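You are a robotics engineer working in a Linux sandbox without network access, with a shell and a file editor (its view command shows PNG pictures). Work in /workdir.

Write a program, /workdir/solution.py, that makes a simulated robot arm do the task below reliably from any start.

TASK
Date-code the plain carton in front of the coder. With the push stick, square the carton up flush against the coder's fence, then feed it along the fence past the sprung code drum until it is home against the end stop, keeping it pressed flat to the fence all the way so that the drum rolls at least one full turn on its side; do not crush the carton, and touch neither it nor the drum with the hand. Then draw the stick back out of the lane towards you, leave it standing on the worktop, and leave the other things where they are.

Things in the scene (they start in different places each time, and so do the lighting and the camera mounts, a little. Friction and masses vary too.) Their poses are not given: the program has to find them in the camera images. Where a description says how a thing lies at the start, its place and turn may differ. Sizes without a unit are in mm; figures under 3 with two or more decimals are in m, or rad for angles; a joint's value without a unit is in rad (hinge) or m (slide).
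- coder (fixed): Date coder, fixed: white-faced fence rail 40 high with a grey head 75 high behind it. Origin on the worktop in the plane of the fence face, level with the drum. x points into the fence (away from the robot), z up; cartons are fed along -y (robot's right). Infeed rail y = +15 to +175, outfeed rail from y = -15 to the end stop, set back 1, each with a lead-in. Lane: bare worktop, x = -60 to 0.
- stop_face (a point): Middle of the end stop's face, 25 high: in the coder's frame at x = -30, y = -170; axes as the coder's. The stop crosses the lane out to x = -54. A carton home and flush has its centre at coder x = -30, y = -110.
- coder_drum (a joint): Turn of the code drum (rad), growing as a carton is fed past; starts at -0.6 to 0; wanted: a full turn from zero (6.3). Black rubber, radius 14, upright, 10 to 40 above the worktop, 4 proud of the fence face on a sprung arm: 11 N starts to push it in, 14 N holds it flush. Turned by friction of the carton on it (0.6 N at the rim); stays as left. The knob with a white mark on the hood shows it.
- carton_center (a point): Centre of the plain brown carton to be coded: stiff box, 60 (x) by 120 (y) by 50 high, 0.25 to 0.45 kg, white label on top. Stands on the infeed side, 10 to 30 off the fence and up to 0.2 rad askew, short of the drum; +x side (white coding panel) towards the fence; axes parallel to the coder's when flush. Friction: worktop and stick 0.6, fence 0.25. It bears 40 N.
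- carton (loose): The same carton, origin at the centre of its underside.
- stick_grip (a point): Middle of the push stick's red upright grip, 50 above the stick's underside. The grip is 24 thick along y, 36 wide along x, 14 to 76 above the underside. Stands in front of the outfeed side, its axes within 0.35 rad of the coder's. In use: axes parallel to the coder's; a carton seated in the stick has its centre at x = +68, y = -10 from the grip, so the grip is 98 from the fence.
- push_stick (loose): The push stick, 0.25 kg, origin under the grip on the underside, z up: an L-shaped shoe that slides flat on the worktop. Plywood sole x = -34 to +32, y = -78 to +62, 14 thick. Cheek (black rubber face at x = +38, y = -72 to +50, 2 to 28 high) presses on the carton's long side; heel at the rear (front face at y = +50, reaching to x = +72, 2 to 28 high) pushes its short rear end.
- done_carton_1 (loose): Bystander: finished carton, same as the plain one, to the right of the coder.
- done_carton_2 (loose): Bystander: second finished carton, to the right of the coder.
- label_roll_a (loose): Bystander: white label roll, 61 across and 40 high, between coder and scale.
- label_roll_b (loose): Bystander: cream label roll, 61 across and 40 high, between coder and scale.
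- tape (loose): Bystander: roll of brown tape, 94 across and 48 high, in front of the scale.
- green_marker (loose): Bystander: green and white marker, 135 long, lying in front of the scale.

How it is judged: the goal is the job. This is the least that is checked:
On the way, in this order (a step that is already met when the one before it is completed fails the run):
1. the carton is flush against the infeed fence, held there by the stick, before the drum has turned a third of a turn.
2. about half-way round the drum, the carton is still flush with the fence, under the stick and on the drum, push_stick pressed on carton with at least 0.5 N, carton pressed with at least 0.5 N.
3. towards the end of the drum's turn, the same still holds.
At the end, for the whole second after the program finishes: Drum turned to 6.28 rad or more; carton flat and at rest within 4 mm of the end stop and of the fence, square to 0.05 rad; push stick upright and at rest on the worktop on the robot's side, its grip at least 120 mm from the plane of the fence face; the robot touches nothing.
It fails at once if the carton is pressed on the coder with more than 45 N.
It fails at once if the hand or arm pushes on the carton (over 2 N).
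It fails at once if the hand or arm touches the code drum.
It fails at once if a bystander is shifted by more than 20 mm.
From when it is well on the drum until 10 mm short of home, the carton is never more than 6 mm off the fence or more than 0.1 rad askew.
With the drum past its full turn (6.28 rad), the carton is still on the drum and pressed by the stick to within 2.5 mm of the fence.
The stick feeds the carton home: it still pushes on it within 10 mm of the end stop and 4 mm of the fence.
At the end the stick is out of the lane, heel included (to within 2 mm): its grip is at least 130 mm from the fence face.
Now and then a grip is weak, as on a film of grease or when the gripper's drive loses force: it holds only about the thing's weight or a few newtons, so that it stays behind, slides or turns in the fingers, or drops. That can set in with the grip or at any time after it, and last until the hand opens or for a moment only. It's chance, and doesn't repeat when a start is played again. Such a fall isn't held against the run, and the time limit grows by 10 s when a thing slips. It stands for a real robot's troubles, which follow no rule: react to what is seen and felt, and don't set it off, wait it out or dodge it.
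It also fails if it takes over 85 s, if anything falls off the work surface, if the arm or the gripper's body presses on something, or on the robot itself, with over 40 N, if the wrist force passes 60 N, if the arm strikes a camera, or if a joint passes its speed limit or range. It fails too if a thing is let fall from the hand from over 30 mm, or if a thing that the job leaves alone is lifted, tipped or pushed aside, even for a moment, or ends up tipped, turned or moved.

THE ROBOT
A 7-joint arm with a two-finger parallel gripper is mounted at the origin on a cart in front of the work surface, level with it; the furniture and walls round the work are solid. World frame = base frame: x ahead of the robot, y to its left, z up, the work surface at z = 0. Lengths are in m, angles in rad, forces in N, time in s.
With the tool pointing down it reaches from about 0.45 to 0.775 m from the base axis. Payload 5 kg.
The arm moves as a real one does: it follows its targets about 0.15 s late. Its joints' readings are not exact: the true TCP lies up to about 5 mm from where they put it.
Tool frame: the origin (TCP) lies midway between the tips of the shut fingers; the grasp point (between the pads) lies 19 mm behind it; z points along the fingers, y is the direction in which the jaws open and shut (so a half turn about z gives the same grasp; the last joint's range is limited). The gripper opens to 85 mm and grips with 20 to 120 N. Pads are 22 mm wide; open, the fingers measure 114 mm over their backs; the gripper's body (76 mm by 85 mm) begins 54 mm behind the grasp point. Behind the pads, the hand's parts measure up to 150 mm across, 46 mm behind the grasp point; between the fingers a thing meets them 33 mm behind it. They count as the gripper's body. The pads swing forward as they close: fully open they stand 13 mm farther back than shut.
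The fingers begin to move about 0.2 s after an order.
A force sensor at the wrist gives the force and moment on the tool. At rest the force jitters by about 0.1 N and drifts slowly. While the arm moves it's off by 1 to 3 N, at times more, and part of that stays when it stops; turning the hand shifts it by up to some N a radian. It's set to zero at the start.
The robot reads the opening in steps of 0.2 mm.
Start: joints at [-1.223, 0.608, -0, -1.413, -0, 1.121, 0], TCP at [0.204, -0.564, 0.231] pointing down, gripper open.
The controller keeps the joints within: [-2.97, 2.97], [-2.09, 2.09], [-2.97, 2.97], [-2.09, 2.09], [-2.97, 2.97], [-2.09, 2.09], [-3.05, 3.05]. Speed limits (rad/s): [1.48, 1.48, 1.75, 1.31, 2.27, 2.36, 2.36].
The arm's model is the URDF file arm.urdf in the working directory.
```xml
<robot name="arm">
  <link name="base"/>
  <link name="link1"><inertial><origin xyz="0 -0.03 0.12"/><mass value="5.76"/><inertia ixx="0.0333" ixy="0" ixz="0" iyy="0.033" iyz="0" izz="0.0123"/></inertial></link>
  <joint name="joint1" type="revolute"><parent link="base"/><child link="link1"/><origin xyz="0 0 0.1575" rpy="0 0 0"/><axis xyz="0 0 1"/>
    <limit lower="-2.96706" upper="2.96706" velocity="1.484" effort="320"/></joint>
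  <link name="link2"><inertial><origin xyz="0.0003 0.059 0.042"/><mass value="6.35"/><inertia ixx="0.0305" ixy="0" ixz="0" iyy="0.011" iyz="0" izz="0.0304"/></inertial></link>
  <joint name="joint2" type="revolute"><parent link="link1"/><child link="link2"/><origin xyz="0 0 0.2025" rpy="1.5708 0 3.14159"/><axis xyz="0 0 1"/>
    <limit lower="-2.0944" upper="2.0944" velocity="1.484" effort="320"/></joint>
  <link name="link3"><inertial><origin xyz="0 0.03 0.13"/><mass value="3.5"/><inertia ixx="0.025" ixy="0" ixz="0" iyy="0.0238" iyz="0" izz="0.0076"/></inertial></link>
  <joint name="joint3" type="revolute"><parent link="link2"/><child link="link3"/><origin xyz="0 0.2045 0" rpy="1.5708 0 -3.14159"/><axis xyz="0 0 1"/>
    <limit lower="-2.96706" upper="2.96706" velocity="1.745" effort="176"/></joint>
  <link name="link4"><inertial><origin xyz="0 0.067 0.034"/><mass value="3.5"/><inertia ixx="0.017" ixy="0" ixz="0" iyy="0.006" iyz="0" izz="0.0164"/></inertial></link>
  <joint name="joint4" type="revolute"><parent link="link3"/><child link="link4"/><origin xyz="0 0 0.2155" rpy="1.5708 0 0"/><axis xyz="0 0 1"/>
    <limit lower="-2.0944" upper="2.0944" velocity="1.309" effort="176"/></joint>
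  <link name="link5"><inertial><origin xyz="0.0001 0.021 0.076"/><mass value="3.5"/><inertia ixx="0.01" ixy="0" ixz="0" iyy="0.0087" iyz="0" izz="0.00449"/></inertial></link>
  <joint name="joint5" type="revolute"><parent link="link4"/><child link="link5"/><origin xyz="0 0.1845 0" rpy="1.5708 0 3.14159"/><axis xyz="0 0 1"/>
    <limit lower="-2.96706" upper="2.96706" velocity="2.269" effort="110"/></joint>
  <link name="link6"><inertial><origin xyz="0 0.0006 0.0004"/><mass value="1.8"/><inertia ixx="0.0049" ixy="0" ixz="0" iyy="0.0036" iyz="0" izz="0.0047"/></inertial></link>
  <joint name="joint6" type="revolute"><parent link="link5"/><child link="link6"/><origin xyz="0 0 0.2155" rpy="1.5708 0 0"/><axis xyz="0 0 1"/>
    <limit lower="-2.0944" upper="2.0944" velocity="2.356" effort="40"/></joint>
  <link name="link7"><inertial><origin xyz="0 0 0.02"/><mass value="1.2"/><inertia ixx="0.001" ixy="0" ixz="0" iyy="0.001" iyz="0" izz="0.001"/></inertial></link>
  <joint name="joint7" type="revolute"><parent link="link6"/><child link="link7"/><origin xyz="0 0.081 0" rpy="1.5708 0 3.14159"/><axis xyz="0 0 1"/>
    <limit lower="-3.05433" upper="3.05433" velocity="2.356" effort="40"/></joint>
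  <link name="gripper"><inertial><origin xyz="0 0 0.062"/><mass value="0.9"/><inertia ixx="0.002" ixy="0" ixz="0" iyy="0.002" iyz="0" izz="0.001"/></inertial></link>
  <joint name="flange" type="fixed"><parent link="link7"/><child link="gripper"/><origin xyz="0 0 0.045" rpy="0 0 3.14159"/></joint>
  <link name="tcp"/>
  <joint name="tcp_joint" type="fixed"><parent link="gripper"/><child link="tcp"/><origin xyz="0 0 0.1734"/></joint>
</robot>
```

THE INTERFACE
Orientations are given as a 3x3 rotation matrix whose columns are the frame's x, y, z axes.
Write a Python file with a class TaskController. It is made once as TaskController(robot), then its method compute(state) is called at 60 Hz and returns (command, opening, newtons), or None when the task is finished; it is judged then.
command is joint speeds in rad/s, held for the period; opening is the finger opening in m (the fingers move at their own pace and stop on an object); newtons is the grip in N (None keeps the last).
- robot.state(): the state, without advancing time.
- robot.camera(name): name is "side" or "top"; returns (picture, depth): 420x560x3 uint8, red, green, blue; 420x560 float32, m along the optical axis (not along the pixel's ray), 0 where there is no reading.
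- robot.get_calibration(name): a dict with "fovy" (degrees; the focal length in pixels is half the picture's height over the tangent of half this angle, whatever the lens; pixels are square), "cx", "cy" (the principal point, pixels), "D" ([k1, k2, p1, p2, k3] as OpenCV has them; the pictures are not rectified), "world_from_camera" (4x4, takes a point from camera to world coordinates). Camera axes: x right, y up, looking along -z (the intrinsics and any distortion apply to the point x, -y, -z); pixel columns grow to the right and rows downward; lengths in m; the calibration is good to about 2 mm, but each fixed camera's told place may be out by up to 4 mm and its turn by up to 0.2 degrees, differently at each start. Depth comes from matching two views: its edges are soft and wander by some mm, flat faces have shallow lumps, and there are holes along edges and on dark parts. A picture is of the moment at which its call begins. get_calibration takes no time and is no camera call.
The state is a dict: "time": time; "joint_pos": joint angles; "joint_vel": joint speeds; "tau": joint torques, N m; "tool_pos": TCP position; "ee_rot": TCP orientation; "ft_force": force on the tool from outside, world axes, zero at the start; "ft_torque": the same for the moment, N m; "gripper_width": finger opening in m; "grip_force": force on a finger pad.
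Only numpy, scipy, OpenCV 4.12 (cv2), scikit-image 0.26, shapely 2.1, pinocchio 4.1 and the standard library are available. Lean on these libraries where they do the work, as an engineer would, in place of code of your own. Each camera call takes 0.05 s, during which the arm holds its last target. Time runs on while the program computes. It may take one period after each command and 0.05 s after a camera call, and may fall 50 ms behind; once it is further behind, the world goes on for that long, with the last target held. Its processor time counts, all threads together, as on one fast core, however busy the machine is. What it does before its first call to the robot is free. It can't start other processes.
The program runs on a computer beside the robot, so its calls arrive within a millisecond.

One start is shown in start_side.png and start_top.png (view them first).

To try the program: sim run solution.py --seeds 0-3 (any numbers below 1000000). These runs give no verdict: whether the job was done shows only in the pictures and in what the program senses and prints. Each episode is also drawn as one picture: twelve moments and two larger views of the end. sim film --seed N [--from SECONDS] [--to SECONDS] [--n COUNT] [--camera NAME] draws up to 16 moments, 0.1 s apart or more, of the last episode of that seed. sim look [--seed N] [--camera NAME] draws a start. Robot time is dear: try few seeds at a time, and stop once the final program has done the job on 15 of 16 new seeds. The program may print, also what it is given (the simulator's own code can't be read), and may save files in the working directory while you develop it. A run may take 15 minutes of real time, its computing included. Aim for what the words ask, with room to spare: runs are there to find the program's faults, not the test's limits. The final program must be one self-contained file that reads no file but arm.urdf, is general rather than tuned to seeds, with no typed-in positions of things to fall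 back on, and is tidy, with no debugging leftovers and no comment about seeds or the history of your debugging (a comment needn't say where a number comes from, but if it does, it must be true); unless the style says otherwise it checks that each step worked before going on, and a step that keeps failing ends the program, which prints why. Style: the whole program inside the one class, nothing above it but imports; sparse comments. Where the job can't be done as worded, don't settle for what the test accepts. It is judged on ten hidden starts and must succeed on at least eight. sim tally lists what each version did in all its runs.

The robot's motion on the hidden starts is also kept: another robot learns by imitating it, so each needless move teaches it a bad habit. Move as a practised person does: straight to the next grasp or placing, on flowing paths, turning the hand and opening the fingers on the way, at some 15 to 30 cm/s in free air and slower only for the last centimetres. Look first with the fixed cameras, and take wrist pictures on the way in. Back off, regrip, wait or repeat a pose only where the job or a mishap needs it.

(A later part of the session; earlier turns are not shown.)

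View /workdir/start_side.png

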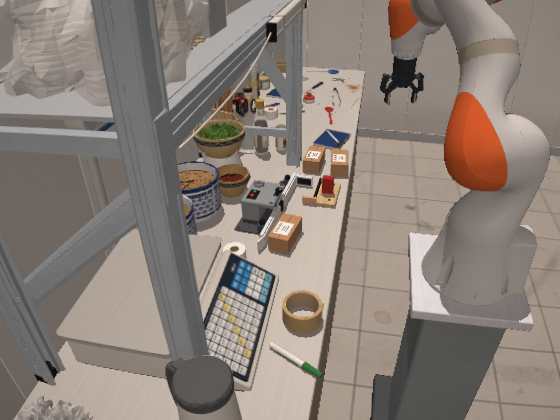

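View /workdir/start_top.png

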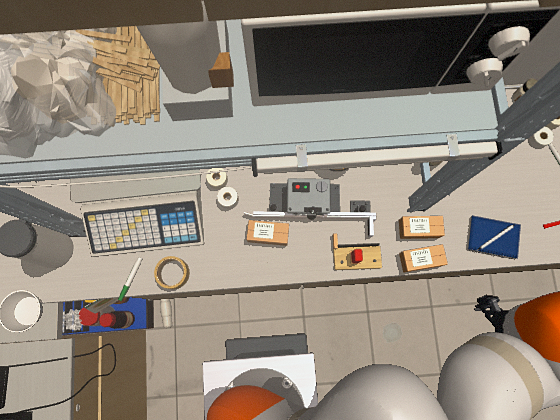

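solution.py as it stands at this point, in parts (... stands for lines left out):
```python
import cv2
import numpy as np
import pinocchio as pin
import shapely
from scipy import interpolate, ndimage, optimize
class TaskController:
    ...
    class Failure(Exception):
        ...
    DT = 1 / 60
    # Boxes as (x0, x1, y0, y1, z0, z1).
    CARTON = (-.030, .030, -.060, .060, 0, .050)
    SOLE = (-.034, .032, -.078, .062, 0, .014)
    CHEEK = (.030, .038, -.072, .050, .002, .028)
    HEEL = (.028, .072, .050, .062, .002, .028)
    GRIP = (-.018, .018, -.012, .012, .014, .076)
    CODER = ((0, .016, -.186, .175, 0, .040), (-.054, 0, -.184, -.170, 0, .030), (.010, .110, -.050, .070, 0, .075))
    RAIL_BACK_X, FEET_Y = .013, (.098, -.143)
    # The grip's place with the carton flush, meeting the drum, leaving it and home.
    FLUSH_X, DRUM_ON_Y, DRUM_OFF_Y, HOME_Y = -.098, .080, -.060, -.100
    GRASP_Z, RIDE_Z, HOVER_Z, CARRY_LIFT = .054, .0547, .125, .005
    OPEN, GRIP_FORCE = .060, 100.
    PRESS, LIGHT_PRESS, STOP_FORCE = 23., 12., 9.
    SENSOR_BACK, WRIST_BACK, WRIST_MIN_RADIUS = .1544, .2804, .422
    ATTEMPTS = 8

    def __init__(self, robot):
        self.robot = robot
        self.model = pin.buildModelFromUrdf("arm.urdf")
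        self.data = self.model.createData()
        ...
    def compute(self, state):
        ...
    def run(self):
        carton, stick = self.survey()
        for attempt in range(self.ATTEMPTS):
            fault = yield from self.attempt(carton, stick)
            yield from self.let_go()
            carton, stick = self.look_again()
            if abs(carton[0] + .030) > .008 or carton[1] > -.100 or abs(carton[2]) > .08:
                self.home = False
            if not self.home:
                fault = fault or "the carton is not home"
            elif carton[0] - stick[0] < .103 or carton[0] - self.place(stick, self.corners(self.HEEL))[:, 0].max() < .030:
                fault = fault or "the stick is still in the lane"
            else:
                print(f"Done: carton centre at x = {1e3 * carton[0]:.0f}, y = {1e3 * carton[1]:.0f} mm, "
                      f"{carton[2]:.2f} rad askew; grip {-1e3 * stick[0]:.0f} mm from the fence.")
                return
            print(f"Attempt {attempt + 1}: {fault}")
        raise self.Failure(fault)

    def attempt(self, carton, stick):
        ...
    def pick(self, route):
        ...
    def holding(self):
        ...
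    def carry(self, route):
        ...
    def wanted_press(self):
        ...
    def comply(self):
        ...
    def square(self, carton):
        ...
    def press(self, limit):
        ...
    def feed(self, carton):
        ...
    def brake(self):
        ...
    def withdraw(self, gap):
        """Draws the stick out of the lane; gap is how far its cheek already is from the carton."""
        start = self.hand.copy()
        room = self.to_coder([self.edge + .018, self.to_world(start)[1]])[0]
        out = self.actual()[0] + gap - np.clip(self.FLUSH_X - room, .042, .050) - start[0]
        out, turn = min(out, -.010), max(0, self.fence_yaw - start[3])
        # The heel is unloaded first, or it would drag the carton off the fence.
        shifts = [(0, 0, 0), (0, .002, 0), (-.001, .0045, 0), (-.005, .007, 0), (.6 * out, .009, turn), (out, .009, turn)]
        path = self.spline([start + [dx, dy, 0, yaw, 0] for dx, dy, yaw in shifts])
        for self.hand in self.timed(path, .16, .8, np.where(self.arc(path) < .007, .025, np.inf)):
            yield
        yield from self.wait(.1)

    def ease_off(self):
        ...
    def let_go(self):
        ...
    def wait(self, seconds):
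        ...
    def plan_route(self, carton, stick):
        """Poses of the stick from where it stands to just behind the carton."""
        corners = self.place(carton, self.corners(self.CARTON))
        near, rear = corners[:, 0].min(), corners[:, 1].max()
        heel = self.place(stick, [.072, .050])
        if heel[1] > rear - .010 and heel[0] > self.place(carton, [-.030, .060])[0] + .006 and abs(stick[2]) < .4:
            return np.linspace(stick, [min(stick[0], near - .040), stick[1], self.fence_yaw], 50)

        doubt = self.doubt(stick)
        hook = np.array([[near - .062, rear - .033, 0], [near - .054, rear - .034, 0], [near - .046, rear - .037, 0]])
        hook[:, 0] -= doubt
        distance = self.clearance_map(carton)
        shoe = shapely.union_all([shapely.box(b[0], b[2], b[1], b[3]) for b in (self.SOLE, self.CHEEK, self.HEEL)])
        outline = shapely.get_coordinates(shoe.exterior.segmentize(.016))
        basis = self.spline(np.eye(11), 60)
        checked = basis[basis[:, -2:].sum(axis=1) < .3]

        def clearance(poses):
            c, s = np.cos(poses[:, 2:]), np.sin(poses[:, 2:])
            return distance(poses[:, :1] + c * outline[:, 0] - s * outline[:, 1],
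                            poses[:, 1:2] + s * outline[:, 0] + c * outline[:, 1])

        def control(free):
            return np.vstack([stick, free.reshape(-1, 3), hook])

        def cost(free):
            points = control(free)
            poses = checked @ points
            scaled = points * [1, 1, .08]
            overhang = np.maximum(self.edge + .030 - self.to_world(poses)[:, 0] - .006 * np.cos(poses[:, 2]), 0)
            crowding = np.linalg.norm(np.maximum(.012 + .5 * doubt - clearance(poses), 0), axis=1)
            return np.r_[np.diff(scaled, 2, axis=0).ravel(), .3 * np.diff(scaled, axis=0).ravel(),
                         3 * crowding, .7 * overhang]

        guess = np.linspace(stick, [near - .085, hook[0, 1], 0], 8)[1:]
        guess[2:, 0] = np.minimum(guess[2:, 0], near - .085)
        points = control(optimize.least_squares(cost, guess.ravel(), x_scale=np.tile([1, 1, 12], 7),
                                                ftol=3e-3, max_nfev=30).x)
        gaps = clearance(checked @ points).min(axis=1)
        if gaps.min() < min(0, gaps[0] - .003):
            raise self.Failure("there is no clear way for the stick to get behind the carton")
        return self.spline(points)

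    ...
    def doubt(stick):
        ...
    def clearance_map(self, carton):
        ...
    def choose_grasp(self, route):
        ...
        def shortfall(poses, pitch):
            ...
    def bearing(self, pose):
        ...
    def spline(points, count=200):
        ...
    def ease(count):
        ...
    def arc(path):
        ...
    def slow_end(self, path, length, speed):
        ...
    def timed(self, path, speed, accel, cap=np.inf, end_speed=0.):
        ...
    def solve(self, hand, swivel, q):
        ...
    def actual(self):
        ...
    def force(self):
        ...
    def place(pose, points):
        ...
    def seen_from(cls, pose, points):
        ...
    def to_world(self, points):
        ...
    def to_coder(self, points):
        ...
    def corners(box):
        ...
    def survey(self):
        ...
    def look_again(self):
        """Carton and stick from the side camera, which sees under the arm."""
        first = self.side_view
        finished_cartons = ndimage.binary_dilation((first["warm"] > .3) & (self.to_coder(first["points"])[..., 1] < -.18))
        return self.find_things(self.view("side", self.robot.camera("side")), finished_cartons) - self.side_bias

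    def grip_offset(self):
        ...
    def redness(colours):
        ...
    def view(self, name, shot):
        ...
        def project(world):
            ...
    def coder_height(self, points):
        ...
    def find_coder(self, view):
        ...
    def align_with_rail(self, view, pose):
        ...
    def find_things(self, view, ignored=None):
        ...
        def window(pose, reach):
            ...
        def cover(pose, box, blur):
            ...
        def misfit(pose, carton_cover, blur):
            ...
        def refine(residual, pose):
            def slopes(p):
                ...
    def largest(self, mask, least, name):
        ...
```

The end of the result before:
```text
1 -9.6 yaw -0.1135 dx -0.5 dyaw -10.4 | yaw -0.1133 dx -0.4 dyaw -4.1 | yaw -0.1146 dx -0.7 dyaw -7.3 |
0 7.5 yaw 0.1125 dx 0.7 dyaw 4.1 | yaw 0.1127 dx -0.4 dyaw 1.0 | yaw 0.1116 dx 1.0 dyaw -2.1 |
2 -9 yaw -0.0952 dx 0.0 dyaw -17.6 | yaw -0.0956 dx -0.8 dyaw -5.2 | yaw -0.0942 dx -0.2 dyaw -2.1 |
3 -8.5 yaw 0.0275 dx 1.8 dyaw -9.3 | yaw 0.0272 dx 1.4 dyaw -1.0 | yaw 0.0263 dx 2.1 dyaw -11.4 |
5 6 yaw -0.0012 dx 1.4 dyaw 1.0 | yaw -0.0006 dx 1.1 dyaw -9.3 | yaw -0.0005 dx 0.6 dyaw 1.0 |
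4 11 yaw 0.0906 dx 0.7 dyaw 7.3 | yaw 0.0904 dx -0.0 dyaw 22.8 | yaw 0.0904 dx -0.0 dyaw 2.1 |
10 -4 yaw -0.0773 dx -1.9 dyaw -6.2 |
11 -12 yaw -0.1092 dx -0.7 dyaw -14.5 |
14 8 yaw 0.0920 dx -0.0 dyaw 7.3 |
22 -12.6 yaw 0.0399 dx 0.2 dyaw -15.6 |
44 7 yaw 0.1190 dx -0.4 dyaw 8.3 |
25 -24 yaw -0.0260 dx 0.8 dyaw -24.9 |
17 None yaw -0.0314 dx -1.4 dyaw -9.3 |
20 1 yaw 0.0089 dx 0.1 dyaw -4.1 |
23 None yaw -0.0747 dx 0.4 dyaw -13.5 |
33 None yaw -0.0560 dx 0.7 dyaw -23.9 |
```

```bash
cd /workdir; python - <<'E'
s=open('solution.py').read()
def rep(a,b):
    global s
    assert a in s,a
    s=s.replace(a,b)
rep("""            if not self.home:
                fault = fault or "the carton is not home"
            elif carton[0] - stick[0] < .103 or carton[0] - self.place(stick, self.corners(self.HEEL))[:, 0].max() < .030:
""","""            heel_x = self.place(stick, self.corners(self.HEEL))[:, 0].max()
            if not self.home:
                fault = fault or "the carton is not home"
            elif carton[0] - stick[0] < .103 or carton[0] - heel_x < .030:
""")
rep("""(-.005, .007, 0), (.6 * out""","""(-.005, .007, 0),
                  (.6 * out""")
rep("""        finished_cartons = ndimage.binary_dilation((first["warm"] > .3) & (self.to_coder(first["points"])[..., 1] < -.18))
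""","""        beyond_stop = self.to_coder(first["points"])[..., 1] < -.18
        finished_cartons = ndimage.binary_dilation(beyond_stop & (first["warm"] > .3))
""")
rep('''        """Poses of the stick from where it stands to just behind the carton."""''','''        """Smooth poses of the stick, clear of everything, from where it stands to just behind the carton."""''')
rep("""        heel = self.place(stick, [.072, .050])
        if heel[1] > rear - .010 and heel[0] > self.place(carton, [-.030, .060])[0] + .006 and abs(stick[2]) < .4:
""","""        heel, corner = self.place(stick, [.072, .050]), self.place(carton, [-.030, .060])
        already_behind = heel[1] > rear - .010 and heel[0] > corner[0] + .006 and abs(stick[2]) < .4
        if already_behind:
""")
rep("    SENSOR_BACK, WRIST_BACK","    # Sensor and wrist centre behind the grasp point; how near the elbow's limit lets the wrist come to the base.\n    SENSOR_BACK, WRIST_BACK")
rep("    RAIL_BACK_X, FEET_Y","    # The rail's back edge and the two feet behind it, as measured in the top camera's pictures.\n    RAIL_BACK_X, FEET_Y")
open('solution.py','w').write(s)
E
awk 'length>120{print FILENAME": "FNR": "length}' solution.py; sed -n '285,$p' solution.py; sim run solution.py --seeds 1000-1007
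```

```text
        """Smooth poses of the stick, clear of everything, from where it stands to just behind the carton."""
        corners = self.place(carton, self.corners(self.CARTON))
        near, rear = corners[:, 0].min(), corners[:, 1].max()
        heel, corner = self.place(stick, [.072, .050]), self.place(carton, [-.030, .060])
        already_behind = heel[1] > rear - .010 and heel[0] > corner[0] + .006 and abs(stick[2]) < .4
        if already_behind:
            return np.linspace(stick, [min(stick[0], near - .040), stick[1], self.fence_yaw], 50)

        doubt = self.doubt(stick)
        hook = np.array([[near - .062, rear - .033, 0], [near - .054, rear - .034, 0], [near - .046, rear - .037, 0]])
        hook[:, 0] -= doubt
        distance = self.clearance_map(carton)
        shoe = shapely.union_all([shapely.box(b[0], b[2], b[1], b[3]) for b in (self.SOLE, self.CHEEK, self.HEEL)])
        outline = shapely.get_coordinates(shoe.exterior.segmentize(.016))
        basis = self.spline(np.eye(11), 60)
        checked = basis[basis[:, -2:].sum(axis=1) < .3]

        def clearance(poses):
            c, s = np.cos(poses[:, 2:]), np.sin(poses[:, 2:])
            return distance(poses[:, :1] + c * outline[:, 0] - s * outline[:, 1],
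                            poses[:, 1:2] + s * outline[:, 0] + c * outline[:, 1])

        def control(free):
            return np.vstack([stick, free.reshape(-1, 3), hook])

        def cost(free):
            points = control(free)
            poses = checked @ points
            scaled = points * [1, 1, .08]
            overhang = np.maximum(self.edge + .030 - self.to_world(poses)[:, 0] - .006 * np.cos(poses[:, 2]), 0)
            crowding = np.linalg.norm(np.maximum(.012 + .5 * doubt - clearance(poses), 0), axis=1)
            return np.r_[np.diff(scaled, 2, axis=0).ravel(), .3 * np.diff(scaled, axis=0).ravel(),
                         3 * crowding, .7 * overhang]

        guess = np.linspace(stick, [near - .085, hook[0, 1], 0], 8)[1:]
        guess[2:, 0] = np.minimum(guess[2:, 0], near - .085)
        points = control(optimize.least_squares(cost, guess.ravel(), x_scale=np.tile([1, 1, 12], 7),
                                                ftol=3e-3, max_nfev=30).x)
        gaps = clearance(checked @ points).min(axis=1)
        if gaps.min() < min(0, gaps[0] - .003):
            raise self.Failure("there is no clear way for the stick to get behind the carton")
        return self.spline(points)

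    @staticmethod
    def doubt(stick):
        """The cameras' error cancels between stick and carton, but less so the further the stick is turned."""
        return .006 * abs(np.sin(stick[2] / 2))

    def clearance_map(self, carton):
        """Signed distance from the carton, the coder and the bystanders, as a function of x and y."""
        cell, origin = .002, np.array([-.32, -.36])
        taken = np.zeros((190, 360), np.uint8)
        i, j = np.round((self.clutter - origin) / cell).astype(int).T
        inside = (i >= 0) & (i < 190) & (j >= 0) & (j < 360)
        taken[i[inside], j[inside]] = 1
        taken = cv2.morphologyEx(taken, cv2.MORPH_CLOSE, np.ones((5, 5), np.uint8))
        drum = (-.004, .024, -.014, .014, 0, .04)
        for pose, box in [(carton, self.CARTON)] + [((0, 0, 0), b) for b in (drum, *self.CODER)]:
            polygon = (self.place(pose, self.corners(box))[:, :2] - origin)[:, ::-1] / cell
            cv2.fillConvexPoly(taken, cv2.convexHull(np.int32(np.round(polygon * 16))), 1, shift=4)
        field = cell * (cv2.distanceTransform(1 - taken, cv2.DIST_L2, 5) - cv2.distanceTransform(taken, cv2.DIST_L2, 5))
        return lambda x, y: ndimage.map_coordinates(field, [(x - origin[0]) / cell, (y - origin[1]) / cell],
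                                                    order=1, mode="nearest")

    def choose_grasp(self, route):
        """Hand pose and elbow swivel that keep the wrist within reach and joint 7 within range."""
        def shortfall(poses, pitch):
            wrist = poses[:, :2] + self.WRIST_BACK * np.sin(pitch) * np.c_[np.cos(poses[:, 2]), np.sin(poses[:, 2])]
            return max(0, self.WRIST_MIN_RADIUS + .003 - np.hypot(*self.to_world(wrist).T).min())

        pitch = min(np.arange(0, .25, .02), key=lambda p: 5 * shortfall(route[:1], p) + shortfall(route, p) + .01 * p)
        grasp = np.array([*route[0, :2], self.GRASP_Z, route[0, 2], pitch])
        for swivel in sorted(np.arange(-.8, .81, .1), key=abs):
            q = self.q
            for pose in np.linspace([*self.hand, self.swivel], [*grasp, swivel], 20):
                q = self.solve(pose[:5], pose[5], q)
            if abs(q[6]) < 2.9:
                return grasp, swivel
        raise self.Failure("the stick cannot be reached")

    def bearing(self, pose):
        """Direction from the base to a place: the hand's yaw there with joint 7 at mid range."""
        x, y = self.to_world(pose[:2])
        return np.arctan2(y, x) - self.coder[2]

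    @staticmethod
    def spline(points, count=200):
        knots = np.r_[0, 0, 0, np.linspace(0, 1, len(points) - 2), 1, 1, 1]
        return interpolate.BSpline(knots, np.array(points), 3)(np.linspace(0, 1, count))

    @staticmethod
    def ease(count):
        return .5 - .5 * np.cos(np.linspace(0, np.pi, count))

    @staticmethod
    def arc(path):
        steps = np.diff(path, axis=0) * [1, 1, 1, .16, .3][:path.shape[1]]
        return np.r_[0, np.cumsum(np.linalg.norm(steps, axis=1) + 1e-9)]

    def slow_end(self, path, length, speed):
        along = self.arc(path)
        return np.where(along[-1] - along < length, speed, np.inf)

    def timed(self, path, speed, accel, cap=np.inf, end_speed=0.):
        """Resamples a path at the control rate, within limits on speed and acceleration."""
        along = self.arc(path)
        step = np.diff(along)
        bend = np.gradient(np.gradient(path[:, :2], along, axis=0), along, axis=0)
        v = np.minimum(np.minimum(speed, cap), np.sqrt(.5 * accel / (np.linalg.norm(bend, axis=1) + 1e-6)))
        v[0], v[-1] = 0, end_speed
        for i in range(1, len(v)):
            v[i] = min(v[i], np.sqrt(v[i - 1] ** 2 + 2 * accel * step[i - 1]))
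        for i in range(len(v) - 2, -1, -1):
            v[i] = min(v[i], np.sqrt(v[i + 1] ** 2 + 2 * accel * step[i]))
        times = np.r_[0, np.cumsum(2 * step / (v[1:] + v[:-1]))]
        ticks = np.linspace(0, times[-1], int(times[-1] / self.DT) + 2)[1:]
        return interpolate.PchipInterpolator(times, path)(ticks)

    # ---- the arm ----

    def solve(self, hand, swivel, q):
        """Joint angles for a hand pose, with joint 3 at the given swivel."""
        point = self.to_world(hand[:3])
        turn = pin.rpy.rpyToMatrix(np.pi, hand[4], hand[3] + self.coder[2])
        wrist = (point - self.WRIST_BACK * turn[:, 2])[:2]
        radius = np.linalg.norm(wrist)
        # Too near the base, the hand leans outwards and rises to keep the stick off the worktop.
        lean = max(0, self.WRIST_MIN_RADIUS - radius) / self.WRIST_BACK
        turn = pin.exp3(lean * np.array([-wrist[1], wrist[0], 0]) / radius) @ turn
        point = point + .019 * turn[:, 2] + [0, 0, .08 * lean]
        q = q.copy()
        q[2] = swivel
        free = [0, 1, 3, 4, 5, 6]
        for _ in range(3):
            jacobian = pin.computeFrameJacobian(self.model, self.data, q, self.tcp, pin.LOCAL_WORLD_ALIGNED)
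            now = pin.updateFramePlacement(self.model, self.data, self.tcp)
            error = np.r_[point - now.translation, pin.log3(turn @ now.rotation.T)]
            q[free] += np.linalg.solve(jacobian[:, free], error)
        return np.clip(q, self.model.lowerPositionLimit + .02, self.model.upperPositionLimit - .02)

    def actual(self):
        return self.to_coder(self.state["tool_pos"] - .019 * self.state["ee_rot"][:, 2])

    def force(self):
        """Force and moment on the tool, in the coder's axes."""
        return self.place((0, 0, -self.coder[2]), self.felt[:6].reshape(2, 3)).ravel()

    # ---- geometry ----

    @staticmethod
    def place(pose, points):
        c, s = np.cos(pose[2]), np.sin(pose[2])
        points = np.array(points, float)
        points[..., :2] = points[..., :2] @ [[c, s], [-s, c]] + pose[:2]
        return points

    @classmethod
    def seen_from(cls, pose, points):
        return cls.place((0, 0, -pose[2]), cls.place((-pose[0], -pose[1], 0), points))

    def to_world(self, points):
        return self.place(self.coder, points)

    def to_coder(self, points):
        return self.seen_from(self.coder, points)

    @staticmethod
    def corners(box):
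        return np.array([(x, y, z) for x in box[:2] for y in box[2:4] for z in box[4:]])

    # ---- vision ----

    def survey(self):
        shots = self.robot.camera("top"), self.robot.camera("side")
        view, side_view = self.view("top", shots[0]), self.view("side", shots[1])
        self.coder = self.find_coder(view)
        points = self.to_coder(view["points"])
        worktop = view["worktop"] & (np.abs(points[..., 1]) < .3)
        self.edge = np.percentile(view["points"][worktop, 0], .3)
        carton, stick = self.find_things(view)
        clutter = view["valid"] & (points[..., 2] > .02) & (points[..., 2] < .15)
        clutter = ndimage.binary_opening(clutter) & (points[..., 0] < -.02)
        for pose, (x0, x1, y0, y1) in ((carton, self.CARTON[:4]), (stick, (-.034, .072, -.078, .062))):
            x, y = np.moveaxis(self.seen_from(pose, points[..., :2]), -1, 0)
            clutter &= (x < x0 - .012) | (x > x1 + .012) | (y < y0 - .012) | (y > y1 + .012)
        self.clutter = points[clutter, :2]
        # Both cameras' mounts are a little out, so the coder's frame is put between the two views.
        offset = np.mean(self.find_things(side_view) - [carton, stick], axis=0)[:2]
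        shift = self.place((0, 0, self.coder[2]), offset * [.5, .35])
        self.side_bias = np.r_[offset * [.5, .65], 0]
        self.coder[:2] += shift
        self.edge += shift[0]
        axis = self.state["ee_rot"][:, 0]
        self.hand = np.r_[self.actual(), np.arctan2(axis[1], axis[0]) - self.coder[2], 0]
        self.swivel = self.q[2]
        self.side_view = side_view
        return carton, stick

    def look_again(self):
        """Carton and stick from the side camera, which sees under the arm."""
        first = self.side_view
        beyond_stop = self.to_coder(first["points"])[..., 1] < -.18
        finished_cartons = ndimage.binary_dilation(beyond_stop & (first["warm"] > .3))
        return self.find_things(self.view("side", self.robot.camera("side")), finished_cartons) - self.side_bias

    def grip_offset(self):
        """How far towards the fence the grip is from the hand, by its red foot below the fingers."""
        x, y, _ = self.actual()
        across, heights = np.meshgrid(np.arange(-.05, .0501, .001), np.arange(.008, .027, .004))
        spots = np.stack([x + across, np.full_like(across, y), heights], axis=-1) + self.side_bias
        pixels = np.float32(self.side_view["project"](self.to_world(spots.reshape(-1, 3)))).reshape(*across.shape, 2)
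        colours = cv2.remap(self.robot.camera("side")[0], pixels, None, cv2.INTER_LINEAR)
        redness = self.redness(colours / self.side_view["white"]).max(axis=0)
        red = redness > max(.15, .5 * redness.max())
        return across[0, red].mean() if 20 < red.sum() < 55 else None

    @staticmethod
    def redness(colours):
        return colours @ [1, -2, 1] / (colours[..., 0] + .05)

    def view(self, name, shot):
        picture, depth = shot
        cal = self.robot.get_calibration(name)
        h, w = depth.shape
        focal = h / 2 / np.tan(np.radians(cal["fovy"]) / 2)
        lens = np.array([[focal, 0, cal["cx"]], [0, focal, cal["cy"]], [0, 0, 1]])
        turn, eye = cal["world_from_camera"][:3, :3] * [1, -1, -1], cal["world_from_camera"][:3, 3]
        flat = cv2.initInverseRectificationMap(lens, cal["D"], None, np.eye(3), (w, h), cv2.CV_32FC2)[0]
        rays = np.dstack([flat, np.ones((h, w))]) @ turn.T
        points = eye + rays * depth[..., None]
        near = (depth > 0) & (points[..., 0] > .25) & (np.hypot(points[..., 0], points[..., 1]) < .85)
        # The worktop is at z = 0, which gives the depth's scale error.
        level = np.median(points[near & (np.abs(points[..., 2]) < .02), 2])
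        points = eye + (points - eye) * eye[2] / (eye[2] - level)
        worktop = near & (np.abs(points[..., 2]) < .006)
        white = np.median(picture[worktop], axis=0)
        colours = picture / white
        light = colours @ np.full(3, 1 / 3)

        def project(world):
            return cv2.projectPoints((world - eye) @ turn, np.zeros(3), np.zeros(3), lens, cal["D"])[0][:, 0]

        return dict(points=points, valid=near, worktop=worktop, project=project, white=white, light=light,
                    at_height=lambda z, pixels: eye + rays[pixels] * (z - eye[2]) / rays[pixels][..., 2:],
                    warm=np.clip((colours @ [1, 0, -1] / (light + .05) - .12) / .2, 0, 1),
                    red=np.clip((self.redness(colours) - .17) / .16, 0, 1))

    def coder_height(self, points):
        x, y = points[..., 0], points[..., 1]
        return np.max([z * (.5 + .5 * np.tanh(np.min([x - x0, x1 - x, y - y0, y1 - y], axis=0) / .005))
                       for x0, x1, y0, y1, _, z in self.CODER], axis=0)

    def find_coder(self, view):
        """World pose of the coder, from its relief: a search over the worktop, then a fit."""
        brown = ndimage.binary_dilation(ndimage.binary_fill_holes(view["warm"] > .5), iterations=2)
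        points = view["points"][view["valid"] & ~brown]
        points = points[(points[:, 2] > -.015) & (points[:, 2] < .11)]
        cell, origin, shape = .005, np.array([.25, -.75]), (120, 300)
        grid = dict(bins=shape, range=np.c_[origin, origin + cell * np.array(shape)])
        count = np.histogram2d(*points[:, :2].T, **grid)[0]
        relief = np.float32(np.histogram2d(*points[:, :2].T, weights=points[:, 2], **grid)[0] / np.maximum(count, 1))
        patch = np.moveaxis(np.mgrid[-24:25, -42:43], 0, -1) * cell
        matches = []
        for yaw in np.arange(-.48, .49, .04):
            local = self.seen_from((0, 0, yaw), patch)
            model = np.float32(self.coder_height(local) * (local[..., 0] < .05))
            mask = np.float32((local[..., 0] < .05) & (local[..., 0] > -.06))
            score = np.nan_to_num(cv2.matchTemplate(relief, model, cv2.TM_CCOEFF_NORMED, mask=mask), posinf=0)
            score[score > 1] = 0
            _, best, _, (j, i) = cv2.minMaxLoc(score)
            matches.append((best, *(origin + cell * np.array([i + 24.5, j + 42.5])), yaw))
        score, *pose = max(matches)
        if score < .6:
            raise self.Failure("the coder was not found")
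        x, y, _ = self.seen_from(pose, points).T
        points = points[(np.abs(y) < .2) & (x < .05) & (x > np.where(y < -.14, -.065, -.012))]
        fit = optimize.least_squares(lambda p: self.coder_height(self.seen_from(p, points)) - points[:, 2], pose,
                                     loss="soft_l1", f_scale=.005, x_scale=[1, 1, 8])
        return self.align_with_rail(view, fit.x)

    def align_with_rail(self, view, pose):
        """Sharpens the coder's pose on the white rail's back edge, where the dark feet lie behind it."""
        across, edges = np.arange(-.008, .0081, .00025), []
        for y in self.FEET_Y:
            xs, ys = np.meshgrid(self.RAIL_BACK_X + across, y + np.linspace(-.02, .02, 30))
            spots = self.place(pose, np.c_[xs.ravel(), ys.ravel(), np.full(xs.size, .04)])
            profile = ndimage.map_coordinates(view["light"], view["project"](spots).T[::-1], order=1)
            slope = ndimage.gaussian_filter1d(profile.reshape(xs.shape).mean(axis=0), 5, order=1, mode="nearest")
            edges.append(across[slope.argmin()])
        tilt, shift = np.polyfit(self.FEET_Y, edges, 1)
        return np.r_[self.place(pose, [shift, 0]), pose[2] - tilt]

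    def find_things(self, view, ignored=None):
        """Poses of the carton and the stick, by fitting their outlines to the brown and the red pixels."""
        x, y, z = np.moveaxis(self.to_coder(view["points"]), -1, 0)
        ahead = view["valid"] & (x < 0) & (x > -.26) & (y > -.19) & (y < .27)
        warm = np.maximum(view["warm"], ndimage.binary_erosion(ndimage.binary_fill_holes(view["warm"] > .3)))
        red = view["red"] > .5
        grip = self.largest(red & ndimage.binary_dilation(ahead & (z > .04) & (z < .09), iterations=3), 30, "stick")
        lid = ahead & (warm > .5) & (z > .036) & (z < .065) & ~ndimage.binary_dilation(grip, iterations=3)
        lid = self.largest(lid & (y > -.18), 150, "carton")
        carton = np.r_[self.to_coder(view["at_height"](.05, lid))[:, :2].mean(axis=0), 0]
        stick = np.r_[self.to_coder(view["at_height"](.05, grip))[:, :2].mean(axis=0), 0]

        def window(pose, reach):
            spots = view["project"](self.to_world(self.corners((*(pose[0] + reach), *(pose[1] + reach), 0, .05))))
            mask = np.zeros(warm.shape, np.uint8)
            return cv2.fillConvexPoly(mask, cv2.convexHull(np.int32(spots)), 1) > 0

        pixels = np.nonzero(window(carton, np.array([-.075, .075])) | window(stick, np.array([-.1, .1])))
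        spots = np.float32([pixels[1], pixels[0]])
        # Black parts (cheek, fingers) and the worktop's brown rim tell nothing.
        weight = np.clip((view["light"][pixels] - .1) / .15, 0, 1) * (view["at_height"](0, pixels)[:, 0] > self.edge)
        seen_warm, seen_red = warm[pixels], view["red"][pixels]
        carton_weight = weight if ignored is None else weight * ~ignored[pixels]

        def cover(pose, box, blur):
            hull = cv2.convexHull(np.float32(view["project"](self.to_world(self.place(pose, self.corners(box))))))[:, 0]
            side = np.roll(hull, -1, axis=0) - hull
            normal = side[:, ::-1] * np.float32([-1, 1]) / np.linalg.norm(side, axis=1, keepdims=True)
            inside = (normal @ spots - (normal * hull).sum(axis=1, keepdims=True)).min(axis=0)
            return np.clip(.5 + inside / blur, 0, 1)

        def misfit(pose, carton_cover, blur):
            handle = cover(pose, self.GRIP, blur)
            brown = np.max([carton_cover, handle, cover(pose, self.SOLE, blur), cover(pose, self.HEEL, blur)], axis=0)
            return np.r_[weight * (brown - seen_warm), weight * (handle - seen_red)]

        def refine(residual, pose):
            def slopes(p):
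                return optimize.approx_fprime(p, residual, [2e-4, 2e-4, 3e-3])
            reach = np.array([.008, .010, .3])
            return optimize.least_squares(residual, pose, slopes, (pose - reach, pose + reach), x_scale=reach,
                                          ftol=2e-3, max_nfev=12).x

        box = cover(carton, self.CARTON, 4)
        stick[2] = min(np.arange(-np.pi, np.pi, .2), key=lambda a: np.sum(misfit([*stick[:2], a], box, 4) ** 2))
        for blur in (4, 1.5):
            box = cover(carton, self.CARTON, blur)
            off_cheek = np.r_[1 - cover(stick, self.CHEEK, blur), np.ones_like(weight)]
            stick = refine(lambda p: off_cheek * misfit(p, box, blur), stick)
            shoe = np.max([cover(stick, b, blur) for b in (self.GRIP, self.SOLE, self.HEEL)], axis=0)
            carton = refine(lambda p: carton_weight * (np.maximum(cover(p, self.CARTON, blur), shoe) - seen_warm),
                            carton)
        stick[2] -= 2 * np.pi * np.round((stick[2] - self.bearing(stick)) / (2 * np.pi))
        return np.array([carton, stick])

    def largest(self, mask, least, name):
        labels, _ = ndimage.label(mask)
        sizes = np.bincount(labels[mask], minlength=1)
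        if sizes.max() < least:
            raise self.Failure(f"the {name} was not found")
        return labels == sizes.argmax()
seed 1000: ran (14.25 s, 0.63 s of it while the program computed)
  peaks (forces smoothed over 0.04 s; joint_speed as a share of its limit): {'wrist_N': 28.43, 'joint_speed': 0.37}
  printed:
    Done: carton centre at x = -30, y = -109 mm, 0.03 rad askew; grip 147 mm from the fence.
seed 1001: ran (14.51 s, 0.47 s of it while the program computed)
  peaks (forces smoothed over 0.04 s; joint_speed as a share of its limit): {'wrist_N': 29.39, 'joint_speed': 0.37}
  printed:
    Done: carton centre at x = -30, y = -109 mm, -0.00 rad askew; grip 147 mm from the fence.
seed 1002: ran (14.78 s, 0.47 s of it while the program computed)
  peaks (forces smoothed over 0.04 s; joint_speed as a share of its limit): {'wrist_N': 27.24, 'joint_speed': 0.35}
  printed:
    Done: carton centre at x = -31, y = -109 mm, 0.01 rad askew; grip 148 mm from the fence.
seed 1003: ran (16.87 s, 0.62 s of it while the program computed)
  peaks (forces smoothed over 0.04 s; joint_speed as a share of its limit): {'wrist_N': 29.29, 'joint_speed': 0.58}
  printed:
    Done: carton centre at x = -30, y = -108 mm, 0.02 rad askew; grip 148 mm from the fence.
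seed 1004: ran (14.12 s, 0.67 s of it while the program computed)
  peaks (forces smoothed over 0.04 s; joint_speed as a share of its limit): {'wrist_N': 28.84, 'joint_speed': 0.37}
  printed:
    Done: carton centre at x = -31, y = -108 mm, -0.00 rad askew; grip 146 mm from the fence.
seed 1005: ran (17.37 s, 0.72 s of it while the program computed)
  peaks (forces smoothed over 0.04 s; joint_speed as a share of its limit): {'wrist_N': 27.49, 'joint_speed': 0.35}
  printed:
    Attempt 1: the stick slipped on the way
    Done: carton centre at x = -31, y = -102 mm, 0.01 rad askew; grip 147 mm from the fence.
seed 1006: ran (14.25 s, 0.63 s of it while the program computed)
  peaks (forces smoothed over 0.04 s; joint_speed as a share of its limit): {'wrist_N': 29.06, 'joint_speed': 0.35}
  printed:
    Done: carton centre at x = -32, y = -108 mm, 0.01 rad askew; grip 147 mm from the fence.
seed 1007: ran (14.64 s, 0.56 s of it while the program computed)
  peaks (forces smoothed over 0.04 s; joint_speed as a share of its limit): {'wrist_N': 29.64, 'joint_speed': 0.34}
  printed:
    Done: carton centre at x = -30, y = -113 mm, 0.00 rad askew; grip 148 mm from the fence.
seed 1000 drawn, picture: /workdir/pics/film_43_1000.png
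seed 1001 drawn, picture: /workdir/pics/film_43_1001.png
seed 1002 drawn, picture: /workdir/pics/film_43_1002.png
seed 1003 drawn, picture: /workdir/pics/film_43_1003.png
seed 1004 drawn, picture: /workdir/pics/film_43_1004.png
seed 1005 drawn, picture: /workdir/pics/film_43_1005.png
seed 1006 drawn, picture: /workdir/pics/film_43_1006.png
seed 1007 drawn, picture: /workdir/pics/film_43_1007.png
8 run
```

View /workdir/pics/film_43_1005.png

```bash
cd /workdir; python -c "
import cv2,numpy as np
t=[cv2.resize(cv2.imread(f'pics/film_43_{s}.png')[820:940,860:980],None,fx=4,fy=4,interpolation=cv2.INTER_CUBIC) for s in range(1000,1008)]
cv2.imwrite('m.png',np.vstack([np.hstack(t[:4]),np.hstack(t[4:])]))"
```

View /workdir/m.png

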